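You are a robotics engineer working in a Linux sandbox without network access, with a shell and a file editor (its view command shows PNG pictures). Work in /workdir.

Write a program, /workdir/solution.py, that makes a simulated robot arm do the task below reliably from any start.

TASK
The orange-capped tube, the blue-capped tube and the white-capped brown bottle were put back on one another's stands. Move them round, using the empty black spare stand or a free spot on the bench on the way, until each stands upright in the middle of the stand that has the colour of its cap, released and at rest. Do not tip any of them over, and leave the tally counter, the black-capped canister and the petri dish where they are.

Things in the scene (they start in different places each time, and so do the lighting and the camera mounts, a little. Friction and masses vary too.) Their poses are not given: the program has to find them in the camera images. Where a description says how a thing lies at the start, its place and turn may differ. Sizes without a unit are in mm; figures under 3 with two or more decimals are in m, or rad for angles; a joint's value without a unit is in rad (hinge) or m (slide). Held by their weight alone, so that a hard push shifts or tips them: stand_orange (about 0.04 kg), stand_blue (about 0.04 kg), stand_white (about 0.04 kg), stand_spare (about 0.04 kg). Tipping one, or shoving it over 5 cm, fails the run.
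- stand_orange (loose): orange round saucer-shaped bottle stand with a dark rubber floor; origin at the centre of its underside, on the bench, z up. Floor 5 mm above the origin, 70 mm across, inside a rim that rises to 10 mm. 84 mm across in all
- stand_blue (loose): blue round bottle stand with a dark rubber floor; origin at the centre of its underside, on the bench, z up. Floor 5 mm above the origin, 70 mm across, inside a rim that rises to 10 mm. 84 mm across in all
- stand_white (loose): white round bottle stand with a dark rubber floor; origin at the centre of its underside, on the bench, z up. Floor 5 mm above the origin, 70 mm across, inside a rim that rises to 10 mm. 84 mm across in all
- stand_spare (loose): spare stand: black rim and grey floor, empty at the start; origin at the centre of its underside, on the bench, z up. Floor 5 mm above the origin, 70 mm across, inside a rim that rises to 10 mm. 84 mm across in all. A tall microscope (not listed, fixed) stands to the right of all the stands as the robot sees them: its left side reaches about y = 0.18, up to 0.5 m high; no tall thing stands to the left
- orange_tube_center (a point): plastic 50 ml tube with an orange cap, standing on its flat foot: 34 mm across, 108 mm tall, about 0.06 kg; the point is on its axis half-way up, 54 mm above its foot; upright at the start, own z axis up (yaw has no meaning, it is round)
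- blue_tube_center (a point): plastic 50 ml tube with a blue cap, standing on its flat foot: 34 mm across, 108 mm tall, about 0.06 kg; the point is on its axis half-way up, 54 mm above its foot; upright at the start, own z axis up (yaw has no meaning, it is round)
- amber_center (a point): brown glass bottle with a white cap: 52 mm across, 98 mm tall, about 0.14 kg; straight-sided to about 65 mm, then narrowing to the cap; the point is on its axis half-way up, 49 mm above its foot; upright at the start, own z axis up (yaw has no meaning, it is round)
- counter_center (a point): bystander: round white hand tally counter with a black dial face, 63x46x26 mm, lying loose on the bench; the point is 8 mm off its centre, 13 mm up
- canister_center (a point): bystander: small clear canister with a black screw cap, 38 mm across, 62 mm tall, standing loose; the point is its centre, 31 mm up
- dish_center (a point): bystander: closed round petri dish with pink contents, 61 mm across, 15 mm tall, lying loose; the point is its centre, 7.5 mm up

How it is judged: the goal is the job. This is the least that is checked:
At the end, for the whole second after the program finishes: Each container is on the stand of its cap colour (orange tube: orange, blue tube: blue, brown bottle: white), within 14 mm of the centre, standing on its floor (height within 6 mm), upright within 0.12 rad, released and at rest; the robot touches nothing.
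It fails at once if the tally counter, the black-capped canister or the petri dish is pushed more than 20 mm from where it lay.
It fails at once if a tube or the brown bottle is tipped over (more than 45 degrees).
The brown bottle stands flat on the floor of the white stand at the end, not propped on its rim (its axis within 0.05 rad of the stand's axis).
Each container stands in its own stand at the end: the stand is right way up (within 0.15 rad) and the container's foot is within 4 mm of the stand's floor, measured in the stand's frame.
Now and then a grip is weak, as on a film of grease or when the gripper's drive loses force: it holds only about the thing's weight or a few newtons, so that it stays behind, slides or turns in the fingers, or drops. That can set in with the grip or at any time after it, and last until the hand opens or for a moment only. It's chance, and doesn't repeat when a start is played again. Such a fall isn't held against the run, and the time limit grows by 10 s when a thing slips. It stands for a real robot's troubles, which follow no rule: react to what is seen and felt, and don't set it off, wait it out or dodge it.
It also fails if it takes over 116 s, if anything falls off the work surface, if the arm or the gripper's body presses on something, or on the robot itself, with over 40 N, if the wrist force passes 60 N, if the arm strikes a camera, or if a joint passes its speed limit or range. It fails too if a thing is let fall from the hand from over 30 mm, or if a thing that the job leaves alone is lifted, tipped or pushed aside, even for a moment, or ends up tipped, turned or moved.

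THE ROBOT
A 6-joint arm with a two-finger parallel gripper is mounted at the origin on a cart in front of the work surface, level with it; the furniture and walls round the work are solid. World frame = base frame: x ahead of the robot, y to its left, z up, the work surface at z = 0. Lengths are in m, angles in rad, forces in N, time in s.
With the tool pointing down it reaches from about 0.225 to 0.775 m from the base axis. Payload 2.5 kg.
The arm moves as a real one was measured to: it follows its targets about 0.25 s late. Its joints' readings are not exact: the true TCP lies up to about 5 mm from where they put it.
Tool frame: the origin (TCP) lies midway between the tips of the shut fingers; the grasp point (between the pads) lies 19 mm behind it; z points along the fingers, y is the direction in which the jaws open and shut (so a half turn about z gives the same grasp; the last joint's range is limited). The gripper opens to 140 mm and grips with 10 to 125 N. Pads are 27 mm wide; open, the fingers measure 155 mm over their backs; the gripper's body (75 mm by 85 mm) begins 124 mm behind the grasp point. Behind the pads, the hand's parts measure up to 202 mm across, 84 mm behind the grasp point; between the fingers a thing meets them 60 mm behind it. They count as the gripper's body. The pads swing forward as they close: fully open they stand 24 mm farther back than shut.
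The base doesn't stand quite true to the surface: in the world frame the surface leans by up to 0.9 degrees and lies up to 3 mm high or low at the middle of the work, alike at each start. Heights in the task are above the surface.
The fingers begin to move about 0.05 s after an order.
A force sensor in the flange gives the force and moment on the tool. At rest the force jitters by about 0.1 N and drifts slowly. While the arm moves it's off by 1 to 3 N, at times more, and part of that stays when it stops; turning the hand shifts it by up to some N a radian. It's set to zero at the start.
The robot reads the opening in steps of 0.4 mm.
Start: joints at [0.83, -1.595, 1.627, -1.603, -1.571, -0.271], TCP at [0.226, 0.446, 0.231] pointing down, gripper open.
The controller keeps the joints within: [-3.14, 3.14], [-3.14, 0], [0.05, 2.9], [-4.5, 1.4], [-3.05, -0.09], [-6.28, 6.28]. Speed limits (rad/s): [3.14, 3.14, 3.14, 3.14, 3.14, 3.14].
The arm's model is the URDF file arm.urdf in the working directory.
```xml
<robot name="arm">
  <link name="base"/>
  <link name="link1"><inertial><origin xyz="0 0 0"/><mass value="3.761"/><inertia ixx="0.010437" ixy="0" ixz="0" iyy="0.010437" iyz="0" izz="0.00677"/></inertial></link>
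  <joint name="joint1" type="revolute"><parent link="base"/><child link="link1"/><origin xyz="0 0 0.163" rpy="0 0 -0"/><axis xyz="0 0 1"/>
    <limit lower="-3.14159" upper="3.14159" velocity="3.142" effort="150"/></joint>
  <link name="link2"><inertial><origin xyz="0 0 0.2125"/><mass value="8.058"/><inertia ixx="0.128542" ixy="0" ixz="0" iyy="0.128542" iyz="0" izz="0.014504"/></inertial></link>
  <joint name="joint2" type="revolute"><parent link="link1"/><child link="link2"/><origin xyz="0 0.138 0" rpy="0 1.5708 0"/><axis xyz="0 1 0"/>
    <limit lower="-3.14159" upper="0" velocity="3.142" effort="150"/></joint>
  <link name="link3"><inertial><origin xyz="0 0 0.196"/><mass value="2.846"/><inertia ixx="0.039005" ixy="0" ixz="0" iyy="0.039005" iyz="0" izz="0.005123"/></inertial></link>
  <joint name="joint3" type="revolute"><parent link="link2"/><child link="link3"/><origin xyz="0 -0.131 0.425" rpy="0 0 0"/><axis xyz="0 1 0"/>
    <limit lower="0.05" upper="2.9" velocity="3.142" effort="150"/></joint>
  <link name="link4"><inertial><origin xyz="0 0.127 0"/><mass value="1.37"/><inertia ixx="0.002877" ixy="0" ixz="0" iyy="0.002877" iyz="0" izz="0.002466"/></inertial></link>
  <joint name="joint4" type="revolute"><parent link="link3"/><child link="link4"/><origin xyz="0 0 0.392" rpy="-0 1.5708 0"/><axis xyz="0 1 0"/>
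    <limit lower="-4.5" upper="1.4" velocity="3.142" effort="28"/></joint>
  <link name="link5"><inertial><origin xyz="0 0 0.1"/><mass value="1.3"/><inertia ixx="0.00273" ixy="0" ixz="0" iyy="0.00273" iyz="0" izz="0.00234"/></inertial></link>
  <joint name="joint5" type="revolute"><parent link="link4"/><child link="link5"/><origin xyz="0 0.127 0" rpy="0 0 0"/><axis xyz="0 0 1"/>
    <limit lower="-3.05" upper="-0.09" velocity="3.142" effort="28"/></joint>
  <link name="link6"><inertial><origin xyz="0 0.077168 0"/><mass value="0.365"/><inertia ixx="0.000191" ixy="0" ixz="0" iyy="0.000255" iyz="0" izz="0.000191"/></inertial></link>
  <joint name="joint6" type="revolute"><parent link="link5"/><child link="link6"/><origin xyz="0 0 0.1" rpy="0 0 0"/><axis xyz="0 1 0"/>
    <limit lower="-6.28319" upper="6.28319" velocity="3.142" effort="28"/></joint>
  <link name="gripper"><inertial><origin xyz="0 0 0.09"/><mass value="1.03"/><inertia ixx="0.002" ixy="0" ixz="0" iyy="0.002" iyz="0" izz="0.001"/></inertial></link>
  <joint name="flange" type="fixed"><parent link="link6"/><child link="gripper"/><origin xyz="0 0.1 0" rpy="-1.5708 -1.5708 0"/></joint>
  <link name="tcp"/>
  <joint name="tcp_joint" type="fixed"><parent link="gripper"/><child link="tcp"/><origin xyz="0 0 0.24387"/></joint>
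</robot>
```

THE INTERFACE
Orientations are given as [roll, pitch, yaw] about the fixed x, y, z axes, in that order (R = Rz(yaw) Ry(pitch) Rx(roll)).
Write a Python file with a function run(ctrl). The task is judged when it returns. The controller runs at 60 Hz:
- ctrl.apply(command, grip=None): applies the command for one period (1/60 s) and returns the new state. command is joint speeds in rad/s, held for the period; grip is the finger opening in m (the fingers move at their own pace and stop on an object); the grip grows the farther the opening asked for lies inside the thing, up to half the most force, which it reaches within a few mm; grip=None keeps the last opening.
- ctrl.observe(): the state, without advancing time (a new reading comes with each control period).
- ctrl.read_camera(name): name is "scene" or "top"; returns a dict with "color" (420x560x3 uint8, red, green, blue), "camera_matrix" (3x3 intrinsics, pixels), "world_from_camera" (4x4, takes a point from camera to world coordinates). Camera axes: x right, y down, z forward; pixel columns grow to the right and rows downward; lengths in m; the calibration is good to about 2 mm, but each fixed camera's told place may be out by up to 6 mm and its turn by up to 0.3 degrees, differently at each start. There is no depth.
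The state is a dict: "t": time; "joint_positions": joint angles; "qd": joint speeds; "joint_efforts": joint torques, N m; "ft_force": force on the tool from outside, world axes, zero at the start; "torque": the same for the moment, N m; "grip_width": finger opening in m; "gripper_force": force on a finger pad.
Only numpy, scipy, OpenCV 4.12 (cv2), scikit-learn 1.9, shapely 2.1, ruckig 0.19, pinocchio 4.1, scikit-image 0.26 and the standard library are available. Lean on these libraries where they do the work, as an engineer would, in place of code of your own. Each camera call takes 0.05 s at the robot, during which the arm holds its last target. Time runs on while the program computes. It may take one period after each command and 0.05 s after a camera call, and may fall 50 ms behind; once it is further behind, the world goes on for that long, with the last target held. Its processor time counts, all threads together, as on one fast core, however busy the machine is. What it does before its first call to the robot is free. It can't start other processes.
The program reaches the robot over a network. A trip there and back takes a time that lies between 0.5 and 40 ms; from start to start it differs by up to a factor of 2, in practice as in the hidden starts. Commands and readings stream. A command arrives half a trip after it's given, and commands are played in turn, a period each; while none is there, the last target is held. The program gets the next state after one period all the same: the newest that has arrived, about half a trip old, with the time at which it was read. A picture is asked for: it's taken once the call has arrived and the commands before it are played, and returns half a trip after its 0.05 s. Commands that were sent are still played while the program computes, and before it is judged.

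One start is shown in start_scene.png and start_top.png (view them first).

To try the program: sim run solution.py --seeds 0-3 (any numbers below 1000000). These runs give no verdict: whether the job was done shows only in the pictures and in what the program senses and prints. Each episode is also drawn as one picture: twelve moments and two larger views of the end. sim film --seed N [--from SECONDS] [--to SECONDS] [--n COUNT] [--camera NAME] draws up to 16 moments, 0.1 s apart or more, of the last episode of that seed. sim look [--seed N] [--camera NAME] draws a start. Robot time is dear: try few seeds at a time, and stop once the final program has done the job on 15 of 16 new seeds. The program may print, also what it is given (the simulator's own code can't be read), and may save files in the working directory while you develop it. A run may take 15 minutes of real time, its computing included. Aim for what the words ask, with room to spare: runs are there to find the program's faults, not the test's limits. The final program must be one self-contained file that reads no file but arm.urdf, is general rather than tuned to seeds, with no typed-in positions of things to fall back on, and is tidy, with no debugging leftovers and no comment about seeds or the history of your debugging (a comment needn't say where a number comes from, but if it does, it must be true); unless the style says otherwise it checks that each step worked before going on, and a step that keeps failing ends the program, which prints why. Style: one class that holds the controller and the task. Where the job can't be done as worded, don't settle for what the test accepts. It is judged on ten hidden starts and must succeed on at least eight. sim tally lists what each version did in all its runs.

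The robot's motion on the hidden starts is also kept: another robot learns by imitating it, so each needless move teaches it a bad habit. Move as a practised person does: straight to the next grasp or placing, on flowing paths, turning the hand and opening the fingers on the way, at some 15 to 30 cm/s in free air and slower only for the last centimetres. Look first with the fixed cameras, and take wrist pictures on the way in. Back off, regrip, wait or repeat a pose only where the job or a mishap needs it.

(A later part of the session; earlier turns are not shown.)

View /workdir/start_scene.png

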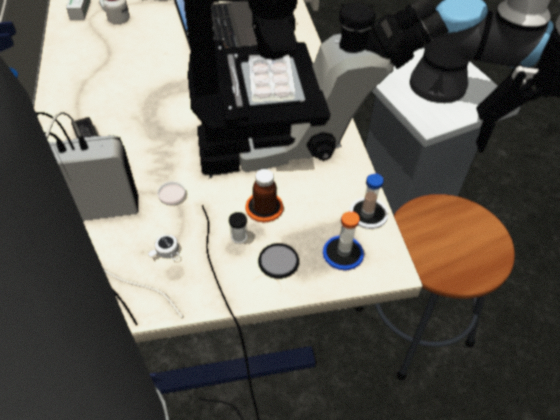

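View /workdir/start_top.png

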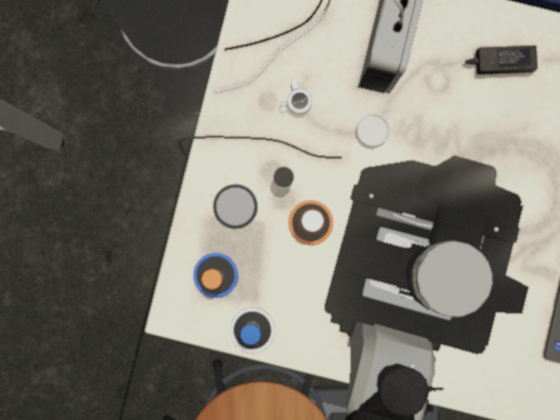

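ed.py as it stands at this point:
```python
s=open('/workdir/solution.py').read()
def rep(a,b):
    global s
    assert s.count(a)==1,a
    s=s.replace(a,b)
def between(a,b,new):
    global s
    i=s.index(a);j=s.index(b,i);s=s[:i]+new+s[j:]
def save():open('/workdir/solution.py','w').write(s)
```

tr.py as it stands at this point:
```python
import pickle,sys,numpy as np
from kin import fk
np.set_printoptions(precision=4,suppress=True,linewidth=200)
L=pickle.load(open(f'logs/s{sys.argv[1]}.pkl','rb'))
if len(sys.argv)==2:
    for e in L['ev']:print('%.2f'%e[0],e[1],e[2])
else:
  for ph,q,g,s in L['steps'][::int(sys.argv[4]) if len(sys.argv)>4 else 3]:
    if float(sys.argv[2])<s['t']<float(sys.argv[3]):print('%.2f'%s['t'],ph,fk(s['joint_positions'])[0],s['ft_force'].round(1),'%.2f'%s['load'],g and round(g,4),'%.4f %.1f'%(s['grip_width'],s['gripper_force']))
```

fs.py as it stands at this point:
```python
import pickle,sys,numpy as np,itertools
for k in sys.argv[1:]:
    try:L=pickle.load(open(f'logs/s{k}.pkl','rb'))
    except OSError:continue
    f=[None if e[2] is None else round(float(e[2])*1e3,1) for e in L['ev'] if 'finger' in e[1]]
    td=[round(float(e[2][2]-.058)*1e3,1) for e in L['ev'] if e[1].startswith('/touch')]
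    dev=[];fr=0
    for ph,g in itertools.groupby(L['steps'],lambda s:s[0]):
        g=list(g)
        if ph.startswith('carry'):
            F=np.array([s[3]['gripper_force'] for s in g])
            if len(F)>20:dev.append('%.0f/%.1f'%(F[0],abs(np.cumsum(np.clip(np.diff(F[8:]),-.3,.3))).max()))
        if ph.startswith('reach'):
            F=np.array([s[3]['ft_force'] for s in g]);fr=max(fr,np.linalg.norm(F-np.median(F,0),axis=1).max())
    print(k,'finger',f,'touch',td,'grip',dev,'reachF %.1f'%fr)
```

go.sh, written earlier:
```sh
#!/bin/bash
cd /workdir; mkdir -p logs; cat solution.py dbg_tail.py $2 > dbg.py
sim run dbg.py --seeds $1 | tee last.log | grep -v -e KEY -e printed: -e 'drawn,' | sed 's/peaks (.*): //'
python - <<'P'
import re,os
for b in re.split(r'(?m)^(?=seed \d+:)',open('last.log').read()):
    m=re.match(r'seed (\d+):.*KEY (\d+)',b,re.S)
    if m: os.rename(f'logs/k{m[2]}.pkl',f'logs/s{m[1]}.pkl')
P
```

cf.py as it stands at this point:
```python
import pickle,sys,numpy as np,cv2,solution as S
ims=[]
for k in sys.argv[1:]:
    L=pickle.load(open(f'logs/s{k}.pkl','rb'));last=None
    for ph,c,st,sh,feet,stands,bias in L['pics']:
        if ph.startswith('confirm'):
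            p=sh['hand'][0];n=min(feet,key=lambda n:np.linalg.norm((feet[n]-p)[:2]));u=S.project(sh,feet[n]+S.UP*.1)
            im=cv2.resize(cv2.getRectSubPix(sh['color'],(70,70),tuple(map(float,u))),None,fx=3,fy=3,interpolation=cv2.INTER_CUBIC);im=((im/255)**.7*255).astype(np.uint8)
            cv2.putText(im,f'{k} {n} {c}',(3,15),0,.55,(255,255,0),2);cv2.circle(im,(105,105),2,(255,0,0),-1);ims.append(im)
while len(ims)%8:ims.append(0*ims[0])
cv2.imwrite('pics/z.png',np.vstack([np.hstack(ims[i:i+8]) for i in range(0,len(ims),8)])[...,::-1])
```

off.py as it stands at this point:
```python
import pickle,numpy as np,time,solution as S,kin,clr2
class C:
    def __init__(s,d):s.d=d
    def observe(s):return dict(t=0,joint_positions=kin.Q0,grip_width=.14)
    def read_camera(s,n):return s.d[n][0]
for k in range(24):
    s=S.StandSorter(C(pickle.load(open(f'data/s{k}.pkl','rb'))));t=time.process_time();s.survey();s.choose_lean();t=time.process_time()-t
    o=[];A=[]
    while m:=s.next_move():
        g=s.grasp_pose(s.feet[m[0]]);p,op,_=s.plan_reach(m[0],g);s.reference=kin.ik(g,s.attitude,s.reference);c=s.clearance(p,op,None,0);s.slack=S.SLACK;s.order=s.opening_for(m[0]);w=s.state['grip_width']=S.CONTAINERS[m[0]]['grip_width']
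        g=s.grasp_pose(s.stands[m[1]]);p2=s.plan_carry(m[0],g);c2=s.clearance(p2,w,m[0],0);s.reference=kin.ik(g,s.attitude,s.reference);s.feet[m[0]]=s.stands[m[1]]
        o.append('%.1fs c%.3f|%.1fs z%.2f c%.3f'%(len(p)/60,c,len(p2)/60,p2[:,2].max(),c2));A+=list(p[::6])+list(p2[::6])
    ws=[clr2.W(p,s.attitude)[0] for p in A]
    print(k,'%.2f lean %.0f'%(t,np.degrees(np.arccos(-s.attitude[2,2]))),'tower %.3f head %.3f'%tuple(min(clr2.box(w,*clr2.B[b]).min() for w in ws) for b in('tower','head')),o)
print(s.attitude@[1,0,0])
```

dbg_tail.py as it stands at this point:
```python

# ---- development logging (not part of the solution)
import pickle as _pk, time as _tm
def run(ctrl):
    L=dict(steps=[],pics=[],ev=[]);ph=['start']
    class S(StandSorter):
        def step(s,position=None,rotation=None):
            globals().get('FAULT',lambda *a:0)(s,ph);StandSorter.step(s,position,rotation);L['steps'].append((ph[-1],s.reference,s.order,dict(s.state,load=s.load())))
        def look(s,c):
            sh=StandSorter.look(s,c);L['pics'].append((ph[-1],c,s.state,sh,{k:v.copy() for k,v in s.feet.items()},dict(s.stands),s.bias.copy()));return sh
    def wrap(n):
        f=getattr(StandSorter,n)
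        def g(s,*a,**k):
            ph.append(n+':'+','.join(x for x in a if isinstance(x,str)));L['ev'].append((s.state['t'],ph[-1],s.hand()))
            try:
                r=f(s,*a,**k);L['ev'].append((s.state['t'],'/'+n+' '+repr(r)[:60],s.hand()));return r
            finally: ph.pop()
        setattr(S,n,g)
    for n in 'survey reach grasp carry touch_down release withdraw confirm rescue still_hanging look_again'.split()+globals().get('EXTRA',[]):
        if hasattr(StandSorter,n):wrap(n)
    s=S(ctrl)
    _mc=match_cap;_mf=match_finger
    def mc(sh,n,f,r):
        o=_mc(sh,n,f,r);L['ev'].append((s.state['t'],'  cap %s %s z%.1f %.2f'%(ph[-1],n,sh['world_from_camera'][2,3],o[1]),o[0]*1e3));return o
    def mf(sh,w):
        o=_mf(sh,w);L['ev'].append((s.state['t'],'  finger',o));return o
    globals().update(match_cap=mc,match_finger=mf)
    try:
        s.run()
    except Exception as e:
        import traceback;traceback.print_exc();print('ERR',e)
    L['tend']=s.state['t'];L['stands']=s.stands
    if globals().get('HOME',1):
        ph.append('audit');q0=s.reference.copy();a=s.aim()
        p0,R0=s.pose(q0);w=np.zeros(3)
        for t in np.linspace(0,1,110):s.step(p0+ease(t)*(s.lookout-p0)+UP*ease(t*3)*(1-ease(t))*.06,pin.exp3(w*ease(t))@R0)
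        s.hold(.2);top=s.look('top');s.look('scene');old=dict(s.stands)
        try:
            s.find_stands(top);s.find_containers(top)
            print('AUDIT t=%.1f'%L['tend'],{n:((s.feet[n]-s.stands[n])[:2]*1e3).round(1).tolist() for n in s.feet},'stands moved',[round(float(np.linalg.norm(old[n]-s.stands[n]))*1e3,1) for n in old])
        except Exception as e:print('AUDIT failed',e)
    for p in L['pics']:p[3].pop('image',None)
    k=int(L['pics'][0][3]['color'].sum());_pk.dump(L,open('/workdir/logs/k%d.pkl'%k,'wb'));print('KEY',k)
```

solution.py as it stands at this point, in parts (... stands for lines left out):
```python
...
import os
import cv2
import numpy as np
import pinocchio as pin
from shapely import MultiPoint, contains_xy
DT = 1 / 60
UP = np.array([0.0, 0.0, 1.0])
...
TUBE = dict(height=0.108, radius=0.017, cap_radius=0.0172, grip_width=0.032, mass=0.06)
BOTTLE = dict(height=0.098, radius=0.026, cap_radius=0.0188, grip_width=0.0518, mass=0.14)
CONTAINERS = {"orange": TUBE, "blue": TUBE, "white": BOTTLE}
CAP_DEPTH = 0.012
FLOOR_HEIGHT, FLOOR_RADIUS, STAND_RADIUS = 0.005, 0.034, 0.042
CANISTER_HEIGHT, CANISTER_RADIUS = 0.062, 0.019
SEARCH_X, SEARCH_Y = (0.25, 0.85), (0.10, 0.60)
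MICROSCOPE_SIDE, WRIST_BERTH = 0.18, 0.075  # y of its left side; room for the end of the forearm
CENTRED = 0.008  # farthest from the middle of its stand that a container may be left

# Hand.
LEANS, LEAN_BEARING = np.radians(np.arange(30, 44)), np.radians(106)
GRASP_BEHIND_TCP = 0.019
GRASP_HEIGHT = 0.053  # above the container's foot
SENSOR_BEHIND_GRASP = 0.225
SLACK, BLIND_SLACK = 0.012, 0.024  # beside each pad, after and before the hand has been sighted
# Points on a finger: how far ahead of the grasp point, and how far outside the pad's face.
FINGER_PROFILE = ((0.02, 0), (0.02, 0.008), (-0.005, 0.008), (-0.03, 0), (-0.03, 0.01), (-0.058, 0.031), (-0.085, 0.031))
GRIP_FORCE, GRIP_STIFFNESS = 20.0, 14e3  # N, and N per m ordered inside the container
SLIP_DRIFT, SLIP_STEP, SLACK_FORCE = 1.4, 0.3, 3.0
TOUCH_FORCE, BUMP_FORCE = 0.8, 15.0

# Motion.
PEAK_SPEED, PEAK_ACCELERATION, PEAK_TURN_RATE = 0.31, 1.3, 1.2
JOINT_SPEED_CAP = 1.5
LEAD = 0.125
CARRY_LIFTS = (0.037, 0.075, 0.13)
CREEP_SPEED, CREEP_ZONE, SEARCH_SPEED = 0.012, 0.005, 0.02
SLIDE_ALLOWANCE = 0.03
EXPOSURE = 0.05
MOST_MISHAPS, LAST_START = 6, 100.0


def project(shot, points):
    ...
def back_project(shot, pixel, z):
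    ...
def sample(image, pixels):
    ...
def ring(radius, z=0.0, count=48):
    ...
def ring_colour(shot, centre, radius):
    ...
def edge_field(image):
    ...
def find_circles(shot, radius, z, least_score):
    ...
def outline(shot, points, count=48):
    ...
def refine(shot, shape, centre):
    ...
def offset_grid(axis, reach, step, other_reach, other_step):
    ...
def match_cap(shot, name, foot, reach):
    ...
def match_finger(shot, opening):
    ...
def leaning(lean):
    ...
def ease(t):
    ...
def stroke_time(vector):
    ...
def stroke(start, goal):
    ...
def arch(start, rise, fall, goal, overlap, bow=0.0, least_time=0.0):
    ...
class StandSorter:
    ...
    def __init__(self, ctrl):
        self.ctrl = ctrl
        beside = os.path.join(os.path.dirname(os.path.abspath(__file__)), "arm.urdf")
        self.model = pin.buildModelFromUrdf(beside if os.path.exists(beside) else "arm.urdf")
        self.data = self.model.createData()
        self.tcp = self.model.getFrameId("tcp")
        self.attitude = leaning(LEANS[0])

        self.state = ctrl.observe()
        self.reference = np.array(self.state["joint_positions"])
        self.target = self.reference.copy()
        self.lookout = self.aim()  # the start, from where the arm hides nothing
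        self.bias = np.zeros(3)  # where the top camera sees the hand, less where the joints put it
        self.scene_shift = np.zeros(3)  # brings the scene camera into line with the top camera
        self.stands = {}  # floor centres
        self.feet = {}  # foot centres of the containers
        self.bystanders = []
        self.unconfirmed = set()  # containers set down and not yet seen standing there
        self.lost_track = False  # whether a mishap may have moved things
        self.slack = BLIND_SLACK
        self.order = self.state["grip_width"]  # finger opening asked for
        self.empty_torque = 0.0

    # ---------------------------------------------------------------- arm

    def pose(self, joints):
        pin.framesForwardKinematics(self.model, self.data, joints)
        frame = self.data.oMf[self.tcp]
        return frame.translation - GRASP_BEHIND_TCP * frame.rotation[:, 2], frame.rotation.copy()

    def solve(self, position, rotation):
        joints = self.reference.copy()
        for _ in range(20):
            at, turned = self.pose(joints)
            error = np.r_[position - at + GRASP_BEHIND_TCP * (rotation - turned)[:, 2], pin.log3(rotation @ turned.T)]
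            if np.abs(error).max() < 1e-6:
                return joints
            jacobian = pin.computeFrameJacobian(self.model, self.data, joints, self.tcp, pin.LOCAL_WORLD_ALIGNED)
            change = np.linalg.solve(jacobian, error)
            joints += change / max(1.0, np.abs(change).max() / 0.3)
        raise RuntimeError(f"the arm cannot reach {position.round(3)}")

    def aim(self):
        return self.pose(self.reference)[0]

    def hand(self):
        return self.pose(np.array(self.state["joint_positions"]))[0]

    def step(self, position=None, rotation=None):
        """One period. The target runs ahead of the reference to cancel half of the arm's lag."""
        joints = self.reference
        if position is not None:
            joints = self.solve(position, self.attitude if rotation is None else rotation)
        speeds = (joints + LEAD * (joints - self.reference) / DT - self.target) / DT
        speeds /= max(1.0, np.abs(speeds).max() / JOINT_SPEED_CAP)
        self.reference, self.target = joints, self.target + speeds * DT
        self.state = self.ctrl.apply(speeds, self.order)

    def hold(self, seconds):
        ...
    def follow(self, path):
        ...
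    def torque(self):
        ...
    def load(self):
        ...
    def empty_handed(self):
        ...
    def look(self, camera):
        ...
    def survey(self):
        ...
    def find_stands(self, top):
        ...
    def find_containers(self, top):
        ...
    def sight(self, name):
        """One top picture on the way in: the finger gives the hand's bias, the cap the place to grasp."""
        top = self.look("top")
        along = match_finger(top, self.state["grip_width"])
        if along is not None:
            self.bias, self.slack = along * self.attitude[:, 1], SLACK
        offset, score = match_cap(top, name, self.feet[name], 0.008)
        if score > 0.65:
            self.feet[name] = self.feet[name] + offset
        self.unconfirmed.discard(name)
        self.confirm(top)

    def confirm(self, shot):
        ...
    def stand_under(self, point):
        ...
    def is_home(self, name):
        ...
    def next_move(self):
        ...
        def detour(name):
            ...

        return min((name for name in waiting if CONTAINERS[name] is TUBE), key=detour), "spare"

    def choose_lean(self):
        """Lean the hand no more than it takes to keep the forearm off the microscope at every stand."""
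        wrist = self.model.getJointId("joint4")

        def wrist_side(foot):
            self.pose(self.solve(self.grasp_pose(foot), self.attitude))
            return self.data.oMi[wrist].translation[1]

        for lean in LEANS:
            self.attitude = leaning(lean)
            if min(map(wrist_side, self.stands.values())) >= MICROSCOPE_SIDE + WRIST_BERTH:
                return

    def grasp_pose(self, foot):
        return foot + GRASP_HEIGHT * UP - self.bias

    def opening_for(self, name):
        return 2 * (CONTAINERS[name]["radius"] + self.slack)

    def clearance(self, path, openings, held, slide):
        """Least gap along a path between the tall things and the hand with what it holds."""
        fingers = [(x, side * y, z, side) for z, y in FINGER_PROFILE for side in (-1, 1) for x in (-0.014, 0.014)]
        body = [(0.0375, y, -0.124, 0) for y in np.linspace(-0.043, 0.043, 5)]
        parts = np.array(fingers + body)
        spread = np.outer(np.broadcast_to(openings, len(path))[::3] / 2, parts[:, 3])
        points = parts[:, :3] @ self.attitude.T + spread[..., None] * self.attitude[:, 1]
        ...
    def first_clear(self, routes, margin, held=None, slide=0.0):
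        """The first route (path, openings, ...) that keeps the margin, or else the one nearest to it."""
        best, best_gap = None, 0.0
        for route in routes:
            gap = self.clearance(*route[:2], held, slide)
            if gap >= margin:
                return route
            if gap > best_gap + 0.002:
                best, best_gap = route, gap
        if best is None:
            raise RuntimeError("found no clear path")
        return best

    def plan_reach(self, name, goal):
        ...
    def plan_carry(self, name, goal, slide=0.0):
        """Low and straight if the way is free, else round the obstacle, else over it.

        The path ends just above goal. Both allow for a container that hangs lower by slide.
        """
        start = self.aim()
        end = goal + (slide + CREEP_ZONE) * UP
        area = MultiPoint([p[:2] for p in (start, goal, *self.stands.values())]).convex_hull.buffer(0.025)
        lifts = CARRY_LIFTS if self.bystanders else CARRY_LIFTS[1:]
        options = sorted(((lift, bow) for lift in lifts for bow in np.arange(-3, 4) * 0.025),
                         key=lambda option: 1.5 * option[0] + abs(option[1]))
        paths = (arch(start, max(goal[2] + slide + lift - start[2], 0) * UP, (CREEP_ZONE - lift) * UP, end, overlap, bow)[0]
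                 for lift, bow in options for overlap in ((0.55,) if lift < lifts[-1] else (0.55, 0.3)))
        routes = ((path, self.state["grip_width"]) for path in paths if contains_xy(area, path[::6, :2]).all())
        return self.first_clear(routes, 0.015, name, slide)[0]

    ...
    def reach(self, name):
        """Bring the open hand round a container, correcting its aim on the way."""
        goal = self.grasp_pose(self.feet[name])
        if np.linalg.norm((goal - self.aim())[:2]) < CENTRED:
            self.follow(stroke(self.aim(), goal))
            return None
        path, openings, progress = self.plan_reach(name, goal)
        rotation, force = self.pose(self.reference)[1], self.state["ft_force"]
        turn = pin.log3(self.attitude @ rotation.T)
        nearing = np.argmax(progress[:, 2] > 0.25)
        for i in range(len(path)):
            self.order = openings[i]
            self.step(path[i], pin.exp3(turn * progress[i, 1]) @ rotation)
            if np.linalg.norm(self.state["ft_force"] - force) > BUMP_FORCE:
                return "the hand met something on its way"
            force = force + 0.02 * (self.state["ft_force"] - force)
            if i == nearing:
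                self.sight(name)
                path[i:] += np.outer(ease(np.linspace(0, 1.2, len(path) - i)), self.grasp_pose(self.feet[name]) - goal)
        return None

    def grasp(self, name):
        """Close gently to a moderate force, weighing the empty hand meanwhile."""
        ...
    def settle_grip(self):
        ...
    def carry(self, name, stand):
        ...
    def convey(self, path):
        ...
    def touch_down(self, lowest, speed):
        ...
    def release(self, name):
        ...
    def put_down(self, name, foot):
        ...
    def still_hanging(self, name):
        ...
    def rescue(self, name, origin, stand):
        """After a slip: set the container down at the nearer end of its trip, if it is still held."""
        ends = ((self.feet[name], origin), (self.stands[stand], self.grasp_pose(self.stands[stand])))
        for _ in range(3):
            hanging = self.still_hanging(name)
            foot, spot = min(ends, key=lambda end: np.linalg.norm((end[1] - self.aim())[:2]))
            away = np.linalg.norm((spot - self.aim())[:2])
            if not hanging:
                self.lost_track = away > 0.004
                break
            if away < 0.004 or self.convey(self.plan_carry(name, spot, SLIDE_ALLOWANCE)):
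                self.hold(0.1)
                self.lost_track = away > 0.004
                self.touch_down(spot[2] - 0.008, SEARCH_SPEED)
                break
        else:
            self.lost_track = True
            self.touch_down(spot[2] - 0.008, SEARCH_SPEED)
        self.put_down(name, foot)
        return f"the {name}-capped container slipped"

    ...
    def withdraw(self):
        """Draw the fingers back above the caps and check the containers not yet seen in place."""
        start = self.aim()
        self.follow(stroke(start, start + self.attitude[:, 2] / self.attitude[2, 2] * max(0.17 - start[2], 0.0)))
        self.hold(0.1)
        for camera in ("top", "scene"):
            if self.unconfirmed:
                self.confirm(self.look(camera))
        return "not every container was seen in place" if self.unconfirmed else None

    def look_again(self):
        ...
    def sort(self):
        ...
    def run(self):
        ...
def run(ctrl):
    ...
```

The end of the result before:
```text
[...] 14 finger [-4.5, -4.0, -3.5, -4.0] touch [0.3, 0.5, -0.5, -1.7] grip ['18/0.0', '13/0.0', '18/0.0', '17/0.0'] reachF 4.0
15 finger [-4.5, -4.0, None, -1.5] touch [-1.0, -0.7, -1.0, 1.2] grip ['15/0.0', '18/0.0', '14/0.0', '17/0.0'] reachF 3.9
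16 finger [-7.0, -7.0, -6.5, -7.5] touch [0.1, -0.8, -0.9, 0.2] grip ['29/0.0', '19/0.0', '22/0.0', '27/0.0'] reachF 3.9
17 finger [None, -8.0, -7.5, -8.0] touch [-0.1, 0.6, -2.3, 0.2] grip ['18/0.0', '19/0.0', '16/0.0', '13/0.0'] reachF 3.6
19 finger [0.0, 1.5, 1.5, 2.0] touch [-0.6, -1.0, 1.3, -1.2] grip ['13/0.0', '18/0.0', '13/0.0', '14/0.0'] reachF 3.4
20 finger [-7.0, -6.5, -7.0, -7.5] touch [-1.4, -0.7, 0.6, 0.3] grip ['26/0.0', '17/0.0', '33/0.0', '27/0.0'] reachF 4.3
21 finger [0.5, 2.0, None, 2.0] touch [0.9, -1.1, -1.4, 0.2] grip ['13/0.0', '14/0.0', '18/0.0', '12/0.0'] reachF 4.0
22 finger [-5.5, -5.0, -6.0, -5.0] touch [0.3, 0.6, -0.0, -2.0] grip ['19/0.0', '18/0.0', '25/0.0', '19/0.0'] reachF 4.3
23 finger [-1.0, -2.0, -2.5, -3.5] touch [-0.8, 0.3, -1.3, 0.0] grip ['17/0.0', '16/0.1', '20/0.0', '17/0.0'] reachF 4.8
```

```bash
cd /workdir; cat > fv.py <<'E'
import pickle,sys,numpy as np,cv2,solution as S
ims=[]
for k in sys.argv[1:]:
    L=pickle.load(open(f'logs/s{k}.pkl','rb'))
    for ph,c,st,sh,feet,stands,bias in L['pics']:
        if ph.startswith('reach'):
            sh['image']=sh['color'].astype(np.float32);p,R=sh['hand'];w=st['grip_width'];a=S.match_finger(sh,w);o=(a or 0)*R[:,1]
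            u=S.project(sh,p)-[0,12];im=cv2.resize(cv2.getRectSubPix(sh['color'],(80,80),tuple(map(float,u))),None,fx=4,fy=4,interpolation=cv2.INTER_CUBIC);im=((im/255)**.6*255).astype(np.uint8)
            cs=[p+o+R@[x,w/2+y,z] for x in (-.0135,.0135) for y in(.002,.008) for z in(0,.012)]
            for q in S.outline(sh,np.array(cs),20)[0]:cv2.circle(im,tuple(((q-u+40)*4).astype(int).tolist()),1,(255,0,0),-1)
            cv2.putText(im,f'{k} {a and round(a*1e3,1)}',(3,20),0,.7,(255,255,0),2);ims.append(im)
while len(ims)%4:ims.append(0*ims[0])
cv2.imwrite('pics/z.png',np.vstack([np.hstack(ims[i:i+4]) for i in range(0,len(ims),4)])[...,::-1])
E
python fv.py 11 15 17 21
```

View /workdir/pics/z.png

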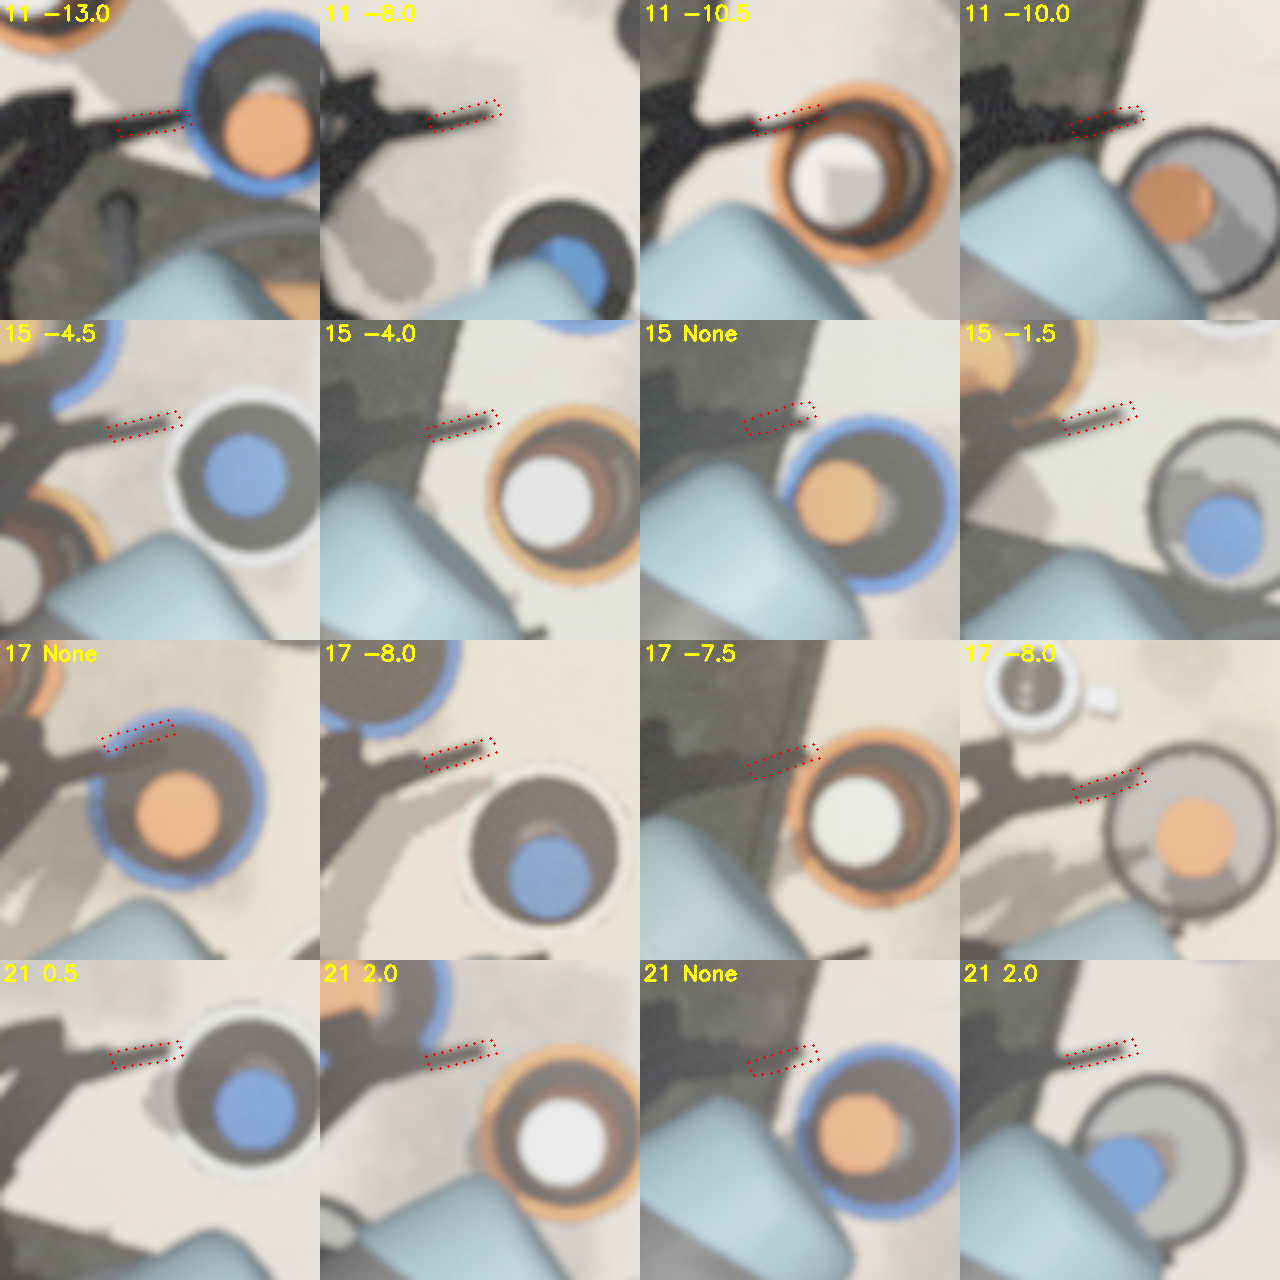

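```bash
cd /workdir; python - <<'E'
from ed import *
rep("        self.slack = BLIND_SLACK\n","")
rep("        self.scene_shift =","        self.sightings = []  # measurements of that bias along the jaws\n        self.scene_shift =")
rep("            self.bias, self.slack = along * self.attitude[:, 1], SLACK\n","            self.sightings.append(along)\n            self.bias = np.median(self.sightings) * self.attitude[:, 1]\n")
rep("+ self.slack)","+ (SLACK if self.sightings else BLIND_SLACK))")
rep('''self.grasp_pose(self.feet[name]) - goal)
''','''self.grasp_pose(self.feet[name]) - goal)
        if not self.sightings:
            self.sight(name)
            self.follow(stroke(self.aim(), self.grasp_pose(self.feet[name])))
''')
between("    def solve(","    def aim",'''    def solve(self, position, rotation):
        """Joint angles for a hand pose, or None where the elbow would be close to straight."""
        joints = self.reference.copy()
        for _ in range(20):
            at, turned = self.pose(joints)
            error = np.r_[position - at + GRASP_BEHIND_TCP * (rotation - turned)[:, 2], pin.log3(rotation @ turned.T)]
            if np.abs(error).max() < 1e-6:
                return joints if joints[2] > LEAST_ELBOW else None
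            jacobian = pin.computeFrameJacobian(self.model, self.data, joints, self.tcp, pin.LOCAL_WORLD_ALIGNED)
            change = np.linalg.solve(jacobian, error)
            joints += change / max(1.0, np.abs(change).max() / 0.3)
        return None

    def reachable(self, path):
        """Whether the arm reaches the point of a path that takes its wrist farthest, with a little to spare."""
        wrists = path - WRIST_BEHIND_GRASP * self.attitude[:, 2] - SHOULDER_HEIGHT * UP
        stretch = np.linalg.norm(wrists, axis=1)
        farthest = stretch.argmax()
        return self.solve(path[farthest] + 0.006 * wrists[farthest] / stretch[farthest], self.attitude) is not None

''')
rep('''rotation is None else rotation)
''','''rotation is None else rotation)
            if joints is None:
                raise RuntimeError(f"the arm cannot reach {position.round(3)}")
''')
rep("SENSOR_BEHIND_GRASP = 0.225\n","SENSOR_BEHIND_GRASP, WRIST_BEHIND_GRASP = 0.225, 0.325\n")
rep("JOINT_SPEED_CAP = 1.5\n","JOINT_SPEED_CAP = 1.5\nSHOULDER_HEIGHT, LEAST_ELBOW = 0.163, 0.3\n")
rep("            if gap >= margin:\n","            if gap <= best_gap or not self.reachable(route[0]):\n                continue\n            if gap >= margin:\n")
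between('''        def wrist_side(foot)''',"    def grasp_pose",'''        for lean in LEANS:
            self.attitude = leaning(lean)
            sides = []
            for foot in self.stands.values():
                joints = self.solve(self.grasp_pose(foot), self.attitude)
                if joints is None:
                    raise RuntimeError("a stand is out of reach")
                pin.forwardKinematics(self.model, self.data, joints)
                sides.append(self.data.oMi[wrist].translation[1])
            if min(sides) >= MICROSCOPE_SIDE + WRIST_BERTH:
                return

''')
rep('''"joint4")

''','''"joint4")
''')
between('''        start = self.aim()
        self.follow(stroke(start, start +''','''        self.hold(0.1)
        for camera''','''        start = self.aim()
        rise = max(0.17 - start[2], 0.0)
        back = self.attitude[:, 2] / self.attitude[2, 2] - UP
        paths = [stroke(start, start + rise * (UP + slant * back)) for slant in (1, 0.5, 0)]
        self.follow(next(filter(self.reachable, paths), paths[-1]))
''')
save()
t=open('off.py').read().replace("s.slack=S.SLACK","s.sightings=[0]")
t+='''
for l in (36,40,43):
  for b in (106,110):
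    R=kin.hand(np.radians(b),np.radians(l));print(l,b,[round(kin.ik(np.array(p),R,kin.Q0)[2],2) for p in((.6,.42,.058),(.6,.42,.175),(.6,.42,.19),(.6,.42,.22),(.59,.46,.16),(.63,.37,.19))])
'''
open('off.py','w').write(t)
t=open('dbg_tail.py').read().replace("ph.append('audit');","ph.append('audit');s.attitude=s.attitude;").replace("*(1-ease(t))*.06","*(1-ease(t))*.02")
open('dbg_tail.py','w').write(t)
E
OMP_NUM_THREADS=1 python off.py | awk 'NR==14||NR==20||NR==25||NR>26'
```

```text
12 0.05 lean 41 tower 0.009 head 0.023 ['1.9s c0.020|1.2s z0.10 c0.079', '2.2s c0.010|2.1s z0.13 c0.014', '1.4s c0.012|1.1s z0.10 c0.020', '2.4s c0.011|1.5s z0.10 c0.020']
18 0.05 lean 40 tower 0.009 head 0.026 ['2.3s c0.012|1.1s z0.10 c0.033', '2.2s c0.010|1.2s z0.10 c0.023', '1.6s c0.011|1.8s z0.13 c0.018', '2.3s c0.010|1.8s z0.10 c0.033']
23 0.05 lean 40 tower 0.021 head 0.035 ['1.8s c0.020|1.8s z0.10 c0.017', '2.1s c0.010|1.1s z0.10 c0.055', '1.4s c0.006|1.4s z0.10 c0.010', '1.7s c0.007|1.1s z0.10 c0.020']
36 106 [np.float64(0.93), np.float64(0.69), np.float64(0.65), np.float64(0.54), np.float64(0.54), np.float64(0.76)]
36 110 [np.float64(1.0), np.float64(0.78), np.float64(0.74), np.float64(0.65), np.float64(0.65), np.float64(0.85)]
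40 106 [np.float64(0.88), np.float64(0.64), np.float64(0.59), np.float64(0.48), np.float64(0.46), np.float64(0.73)]
40 110 [np.float64(0.96), np.float64(0.74), np.float64(0.7), np.float64(0.61), np.float64(0.6), np.float64(0.83)]
43 106 [np.float64(0.84), np.float64(0.6), np.float64(0.55), np.float64(0.42), np.float64(0.39), np.float64(0.7)]
43 110 [np.float64(0.93), np.float64(0.71), np.float64(0.67), np.float64(0.58), np.float64(0.55), np.float64(0.81)]
```

```bash
cd /workdir; cat > fault.py <<'E'

_run=run
def run(ctrl):
    F=dict(n=0,t=0,on=None,seen=set(),cur=None)
    class C:
        def observe(s):return ctrl.observe()
        def read_camera(s,n):return ctrl.read_camera(n)
        def apply(s,c,g=None):
            if F['on']:
                w,left=F['on']
                if left<=0 or g>w+.01:F['on']=None
                else:F['on']=(w,left-DT);g=w
            return ctrl.apply(c,g)
    def FAULT(s,ph):
        if ph[-1].startswith('carry'):
            if ph[-1]!=F['cur']:
                F['cur']=ph[-1];F['t']=0;F['n']=-1
                n=ph[-1].split(':')[1].split(',')
                key='bottle' if n[0]=='white' else 'first' if n[1]=='spare' else 'other'
                if key not in F['seen'] and key in PLAN:F['seen'].add(key);F['n']=key
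            F['t']+=DT
            if F['n']!=-1 and F['t']>=PLAN[F['n']][0]:
                _,extra,dur=PLAN[F['n']];F['on']=(s.order+s.state['gripper_force']/13.5e3+extra,dur);print('inject',F['n'],'%.2f'%s.state['t']);F['n']=-1
        elif ph[-1].startswith('grasp'):F['cur']=None
    globals()['FAULT']=FAULT
    _run(C())
E
mk(){ (cat fault.py; echo "PLAN=$2") > f$1.py; }
mk A "dict(first=(.6,.0015,.06),bottle=(.6,.001,.05))"
mk B "dict(first=(.6,.0008,9),bottle=(.6,.001,9))"
mk C "dict(first=(.2,.002,9),bottle=(.2,.001,9),other=(1.0,.003,9))"
./go.sh 30-31 fA.py; ./go.sh 32-33 fB.py; ./go.sh 34-35 fC.py
```

```text
seed 30: ran (31.33 s, 0.23 s of it while the program computed)
  {'wrist_N': 16.66, 'joint_speed': 0.35}
    inject first 2.83
    5.3 s: the orange-capped container slipped
    inject bottle 16.73
    19.1 s: the white-capped container slipped
    Done: each container stands on its own stand.
    AUDIT t=27.8 {'white': [-1.1, 2.3], 'blue': [1.5, -1.5], 'orange': [-0.5, 0.4]} stands moved [0.0, 0.2, 0.0, 0.3]
seed 31: ran (30.24 s, 0.12 s of it while the program computed)
  {'wrist_N': 19.88, 'joint_speed': 0.35}
    inject first 3.42
    5.9 s: the orange-capped container slipped
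    inject bottle 15.61
    18.3 s: the white-capped container slipped
    Done: each container stands on its own stand.
    AUDIT t=26.7 {'white': [-1.6, 0.5], 'blue': [-1.1, 0.8], 'orange': [-0.5, -2.5]} stands moved [0.0, 0.2, 0.0, 0.0]
2 run
seed 32: ran (31.35 s, 0.17 s of it while the program computed)
  {'wrist_N': 13.77, 'joint_speed': 0.37}
    inject first 3.68
    7.5 s: the blue-capped container slipped
    inject bottle 18.71
    19.4 s: the white-capped container slipped
    Stopped: found no clear path.
    AUDIT t=27.8 {'white': [-3.7, -7.6], 'orange': [-6.7, -2.0], 'blue': [-260.5, 2.0]} stands moved [0.0, 0.4, 0.3, 0.0]
seed 33: ran (34.58 s, 0.25 s of it while the program computed)
  {'wrist_N': 10.99, 'joint_speed': 0.32}
    inject first 2.82
    6.0 s: the blue-capped container slipped
    inject bottle 15.09
    15.8 s: the white-capped container slipped
    Done: each container stands on its own stand.
    AUDIT t=31.1 {'blue': [-1.0, -0.4], 'orange': [-2.0, -3.6], 'white': [3.2, 2.2]} stands moved [0.1, 4.4, 1.1, 0.1]
2 run
seed 34: ran (24.76 s, 0.07 s of it while the program computed)
  {'wrist_N': 11.81, 'joint_speed': 0.35}
    inject first 2.42
    3.1 s: the blue-capped container slipped
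    inject bottle 8.09
    8.8 s: the white-capped container slipped
    inject other 15.22
    15.9 s: the orange-capped container slipped
    Done: each container stands on its own stand.
    AUDIT t=21.3 {'white': [-0.2, -0.6], 'orange': [-0.8, -1.6], 'blue': [1.4, 1.7]} stands moved [0.3, 0.8, 0.6, 0.0]
seed 35: ran (23.56 s, 0.12 s of it while the program computed)
  {'wrist_N': 12.01, 'joint_speed': 0.34}
    inject first 2.61
    3.3 s: the blue-capped container slipped
    inject bottle 7.65
    8.3 s: the white-capped container slipped
    inject other 14.13
    14.8 s: the orange-capped container slipped
    Done: each container stands on its own stand.
    AUDIT t=20.1 {'white': [-0.0, -1.8], 'blue': [0.5, 0.6], 'orange': [-6.1, 5.2]} stands moved [0.1, 1.7, 0.7, 0.0]
2 run
```

```bash
cd /workdir; python tr.py 32 | tail -42; python tr.py 32 18.6 19.5 2; ls -t pics | grep _32; sim film --seed 32 --from 18.5 --to 20.1 --n 16
```

```text
15.97 /touch_down np.float64(0.05598147481664301) [0.3922 0.3121 0.0558]
15.97 release:blue [0.3922 0.3121 0.0558]
16.12 /release None [0.392  0.3122 0.0554]
16.12 /carry None [0.392  0.3122 0.0554]
16.12 reach:white [0.392  0.3122 0.0554]
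17.21   finger -0.0024999999999999866
17.21   cap reach:white white z1.4 0.84 [0. 0. 0.]
17.21 confirm: [0.5053 0.3379 0.1558]
17.21   cap confirm: blue z1.4 0.30 [14. -6.  0.]
17.21 /confirm None [0.5053 0.3379 0.1558]
17.68 /reach None [0.524  0.31   0.0616]
17.68 grasp:white [0.524  0.31   0.0616]
18.12 /grasp None [0.5244 0.3092 0.058 ]
18.12 carry:white,white [0.5244 0.3092 0.058 ]
18.77 rescue:white,white [0.5498 0.3574 0.0953]
18.77 still_hanging:white [0.5498 0.3574 0.0953]
19.23 /still_hanging np.False_ [0.5661 0.3893 0.0949]
19.23 release:white [0.5661 0.3893 0.0949]
19.38 /release None [0.5657 0.3885 0.095 ]
19.38 /rescue 'the white-capped container slipped' [0.5657 0.3885 0.095 ]
19.38 /carry 'the white-capped container slipped' [0.5657 0.3885 0.095 ]
19.38 look_again: [0.5657 0.3885 0.095 ]
22.29 survey: [0.2263 0.4458 0.2502]
22.39   cap survey: orange z0.9 0.77 [1. 1. 0.]
22.39   cap survey: blue z0.9 0.73 [-1. -1. -0.]
22.39 /survey None [0.2263 0.4458 0.2502]
22.39 /look_again None [0.2263 0.4458 0.2502]
22.39 reach:orange [0.2263 0.4458 0.2502]
24.89   finger 0.0005000000000000177
24.89   cap reach:orange orange z1.4 0.80 [0. 0. 0.]
24.89 confirm: [0.6406 0.3303 0.1469]
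24.89 /confirm None [0.6406 0.3303 0.1469]
25.34 /reach None [0.6521 0.3043 0.0612]
25.34 grasp:orange [0.6521 0.3043 0.0612]
25.82 /grasp None [0.6527 0.3035 0.0579]
25.82 carry:orange,orange [0.6527 0.3035 0.0579]
26.94 touch_down: [0.528  0.3081 0.0684]
27.49 /touch_down np.float64(0.05710802867842839) [0.5283 0.308  0.0569]
27.49 release:orange [0.5283 0.308  0.0569]
27.64 /release None [0.5281 0.308  0.0565]
27.64 /carry None [0.5281 0.308  0.0565]
27.64 reach:blue [0.5281 0.308  0.0565]
18.61 carry:white,white [0.531  0.3216 0.0934] [ 0.1 -0.4 -0.2] 0.56 0.0495 0.0501 16.2
18.64 carry:white,white [0.5338 0.327  0.0943] [ 1.1 -0.2 -1.5] 0.74 0.0495 0.0501 16.1
18.68 carry:white,white [0.5372 0.3335 0.0948] [ 0.4 -0.1 -2. ] 1.17 0.0495 0.0501 16.1
18.71 carry:white,white [0.5411 0.3408 0.095 ] [ 0.6 -0.4 -1. ] 1.58 0.0495 0.0501 16.1
18.74 carry:white,white [0.5453 0.3488 0.0952] [ 1.3 -0.8  0.7] 2.00 0.0495 0.0501 16.1
18.77 carry:white,white [0.5498 0.3574 0.0953] [ 1.6 -0.3 -1.2] 2.25 0.0495 0.0512 2.2
18.81 still_hanging:white [0.5544 0.3661 0.0953] [0.3 0.2 2.5] -0.14 0.048 0.0516 0.0
18.84 still_hanging:white [0.559  0.3747 0.0954] [0.8 2.3 2.5] 0.98 0.048 0.0516 0.0
18.88 still_hanging:white [0.5629 0.3823 0.0954] [-4.   3.1  9.3] -3.26 0.048 0.0516 7.2
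18.91 still_hanging:white [0.5655 0.3877 0.0951] [3.2 3.2 0.2] 2.01 0.048 0.0516 0.0
18.94 still_hanging:white [0.5669 0.3905 0.0948] [ 2.9  3.6 -0.6] 1.88 0.048 0.0516 0.0
18.98 still_hanging:white [0.5673 0.3916 0.0947] [ 1.9  2.8 -0.6] 1.10 0.048 0.0516 0.0
19.01 still_hanging:white [0.5673 0.3918 0.0946] [ 2.1  2.6 -0.1] 0.46 0.048 0.0516 0.2
19.04 still_hanging:white [0.5672 0.3915 0.0946] [1.5 2.5 0.2] 0.11 0.048 0.0516 0.0
19.07 still_hanging:white [0.567  0.391  0.0947] [1.  1.4 0.4] -0.20 0.048 0.0516 0.0
19.11 still_hanging:white [0.5668 0.3906 0.0948] [1.6 1.6 0.3] -0.30 0.048 0.0516 0.0
19.14 still_hanging:white [0.5666 0.3902 0.0948] [1.1 1.6 0.2] -0.26 0.048 0.0516 0.0
19.18 still_hanging:white [0.5664 0.3898 0.0949] [1.7 1.6 0.4] -0.23 0.048 0.0516 0.0
19.21 still_hanging:white [0.5662 0.3895 0.0949] [1.6 1.5 0.7] -0.24 0.048 0.0516 0.0
19.24 release:white [0.5661 0.3892 0.095 ] [1.3 1.9 0.7] -0.17 0.076 0.0516 0.0
19.27 release:white [0.566  0.3889 0.095 ] [1.1 2.  0.5] 1.18 0.076 0.0516 0.4
19.31 release:white [0.5659 0.3887 0.095 ] [1.3 1.5 0.9] -0.10 0.076 0.0578 0.0
19.34 release:white [0.5658 0.3886 0.095 ] [1.2 1.5 1.2] -0.10 0.076 0.0656 0.0
19.38 release:white [0.5657 0.3885 0.095 ] [1.1 1.6 1.5] -0.14 0.076 0.0737 0.0
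19.41 look_again: [0.5657 0.3884 0.095 ] [1.5 2.  1.2] -0.11 0.076 0.0757 0.0
19.44 look_again: [0.5656 0.3883 0.095 ] [1.6 1.9 0.9] -0.21 0.076 0.0760 0.0
19.48 look_again: [0.5656 0.3883 0.095 ] [1.6 2.1 1. ] -0.05 0.076 0.0760 0.0
film_67_32.png
picture: /workdir/pics/part_3_32.png
```

```bash
cd /workdir; python fs.py 30 31 32 33 34 35; python tr.py 32 | grep -e /grasp -e /touch -e finger; python - <<'E'
import pickle,numpy as np,cv2,solution as S,kin
np.set_printoptions(precision=4,suppress=True)
L=pickle.load(open('logs/s32.pkl','rb'))
sv=[p for p in L['pics'] if p[0] in('survey:','audit') and p[1]=='top']
class C:
    def observe(s):return dict(t=0,joint_positions=kin.Q0,grip_width=.14)
s=S.StandSorter(C());ims=[]
for p in sv:
    sh=p[3];sh['image']=sh['color'].astype(np.float32);s.find_stands(sh);s.find_containers(sh);print(s.stands,s.feet,s.bystanders,p[6],sep='\n');ims.append(cv2.resize(sh['color'][100:380,130:360],None,fx=2.4,fy=2.4))
cv2.imwrite('pics/z.png',np.hstack(ims)[...,::-1])
E
```

View /workdir/pics/z.png

```text
30 finger [-10.5, -10.0, -10.0, -10.5] touch [19.0, -1.5, 22.8, 0.3] grip ['26/0.3', '20/0.0', '19/0.8', '25/0.0'] reachF 4.1
31 finger [3.5, 4.0, 3.5, 3.5] touch [18.1, -0.3, 18.3, -1.3] grip ['17/0.3', '22/0.0', '17/0.3', '13/0.0'] reachF 3.9
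32 finger [0.5, 0.5, -2.5, 0.5] touch [-7.0, -2.2, -1.1] grip ['15/0.3', '15/0.0', '16/0.3', '16/0.0'] reachF 4.3
33 finger [-5.5, -4.5, -2.0, -3.5, -5.5, -3.0] touch [6.1, 1.3, 1.8, -0.2, -1.3] grip ['20/0.3', '20/0.0', '18/0.3', '13/0.0', '18/0.0', '17/0.0'] reachF 4.2
34 finger [-9.0, -8.5, -8.5, -8.5] touch [0.9, 2.0, 0.1] grip ['29/0.0', '17/0.6', '23/0.3', '28/0.0'] reachF 4.1
35 finger [-6.0, -4.5, -5.0, -4.5] touch [0.9, -1.3, -1.4] grip ['14/0.0', '18/0.0', '14/0.3', '13/0.0'] reachF 4.1
2.13   finger 0.0005000000000000177
3.10 /grasp None [0.5788 0.4185 0.0579]
7.35 /touch_down np.float64(0.0496666667025596) [0.5788 0.4185 0.051 ]
12.74   finger 0.0005000000000000177
13.66 /grasp None [0.5788 0.4194 0.0579]
15.97 /touch_down np.float64(0.05598147481664301) [0.3922 0.3121 0.0558]
17.21   finger -0.0024999999999999866
18.12 /grasp None [0.5244 0.3092 0.058 ]
24.89   finger 0.0005000000000000177
25.82 /grasp None [0.6527 0.3035 0.0579]
27.49 /touch_down np.float64(0.05710802867842839) [0.5283 0.308  0.0569]
{'blue': array([0.653 , 0.3089, 0.005 ]), 'orange': array([0.5289, 0.3083, 0.005 ]), 'white': array([0.5832, 0.4211, 0.005 ]), 'spare': array([0.3924, 0.3124, 0.005 ])}
{'white': array([0.5249, 0.3094, 0.005 ]), 'orange': array([0.6532, 0.3036, 0.005 ]), 'blue': array([0.5793, 0.4187, 0.005 ])}
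[array([0.6308, 0.1998, 0.062 ])]
[0. 0. 0.]
{'blue': array([0.653 , 0.3088, 0.005 ]), 'orange': array([0.5288, 0.3083, 0.005 ]), 'white': array([0.5832, 0.4211, 0.005 ]), 'spare': array([0.3925, 0.3123, 0.005 ])}
{'white': array([0.5249, 0.3094, 0.005 ]), 'orange': array([0.6531, 0.3036, 0.005 ]), 'blue': array([0.5793, 0.4195, 0.005 ])}
[array([0.6308, 0.1998, 0.062 ])]
[0.0005 0.0001 0.    ]
{'blue': array([0.653 , 0.3088, 0.005 ]), 'orange': array([0.5286, 0.3082, 0.005 ]), 'white': array([0.5856, 0.4208, 0.005 ]), 'spare': array([0.3924, 0.3123, 0.005 ])}
{'white': array([0.5692, 0.3883, 0.005 ]), 'orange': array([0.6532, 0.3037, 0.005 ]), 'blue': array([0.3925, 0.3108, 0.005 ])}
[array([0.6308, 0.1998, 0.062 ])]
[0.0005 0.0001 0.    ]
{'blue': array([0.653 , 0.3088, 0.005 ]), 'orange': array([0.529 , 0.3082, 0.005 ]), 'white': array([0.5857, 0.4211, 0.005 ]), 'spare': array([0.3924, 0.3124, 0.005 ])}
{'white': array([0.582 , 0.4135, 0.005 ]), 'orange': array([0.5223, 0.3062, 0.005 ]), 'blue': array([0.3925, 0.3108, 0.005 ])}
[array([0.6308, 0.1998, 0.062 ])]
[0.0005 0.0001 0.    ]
```

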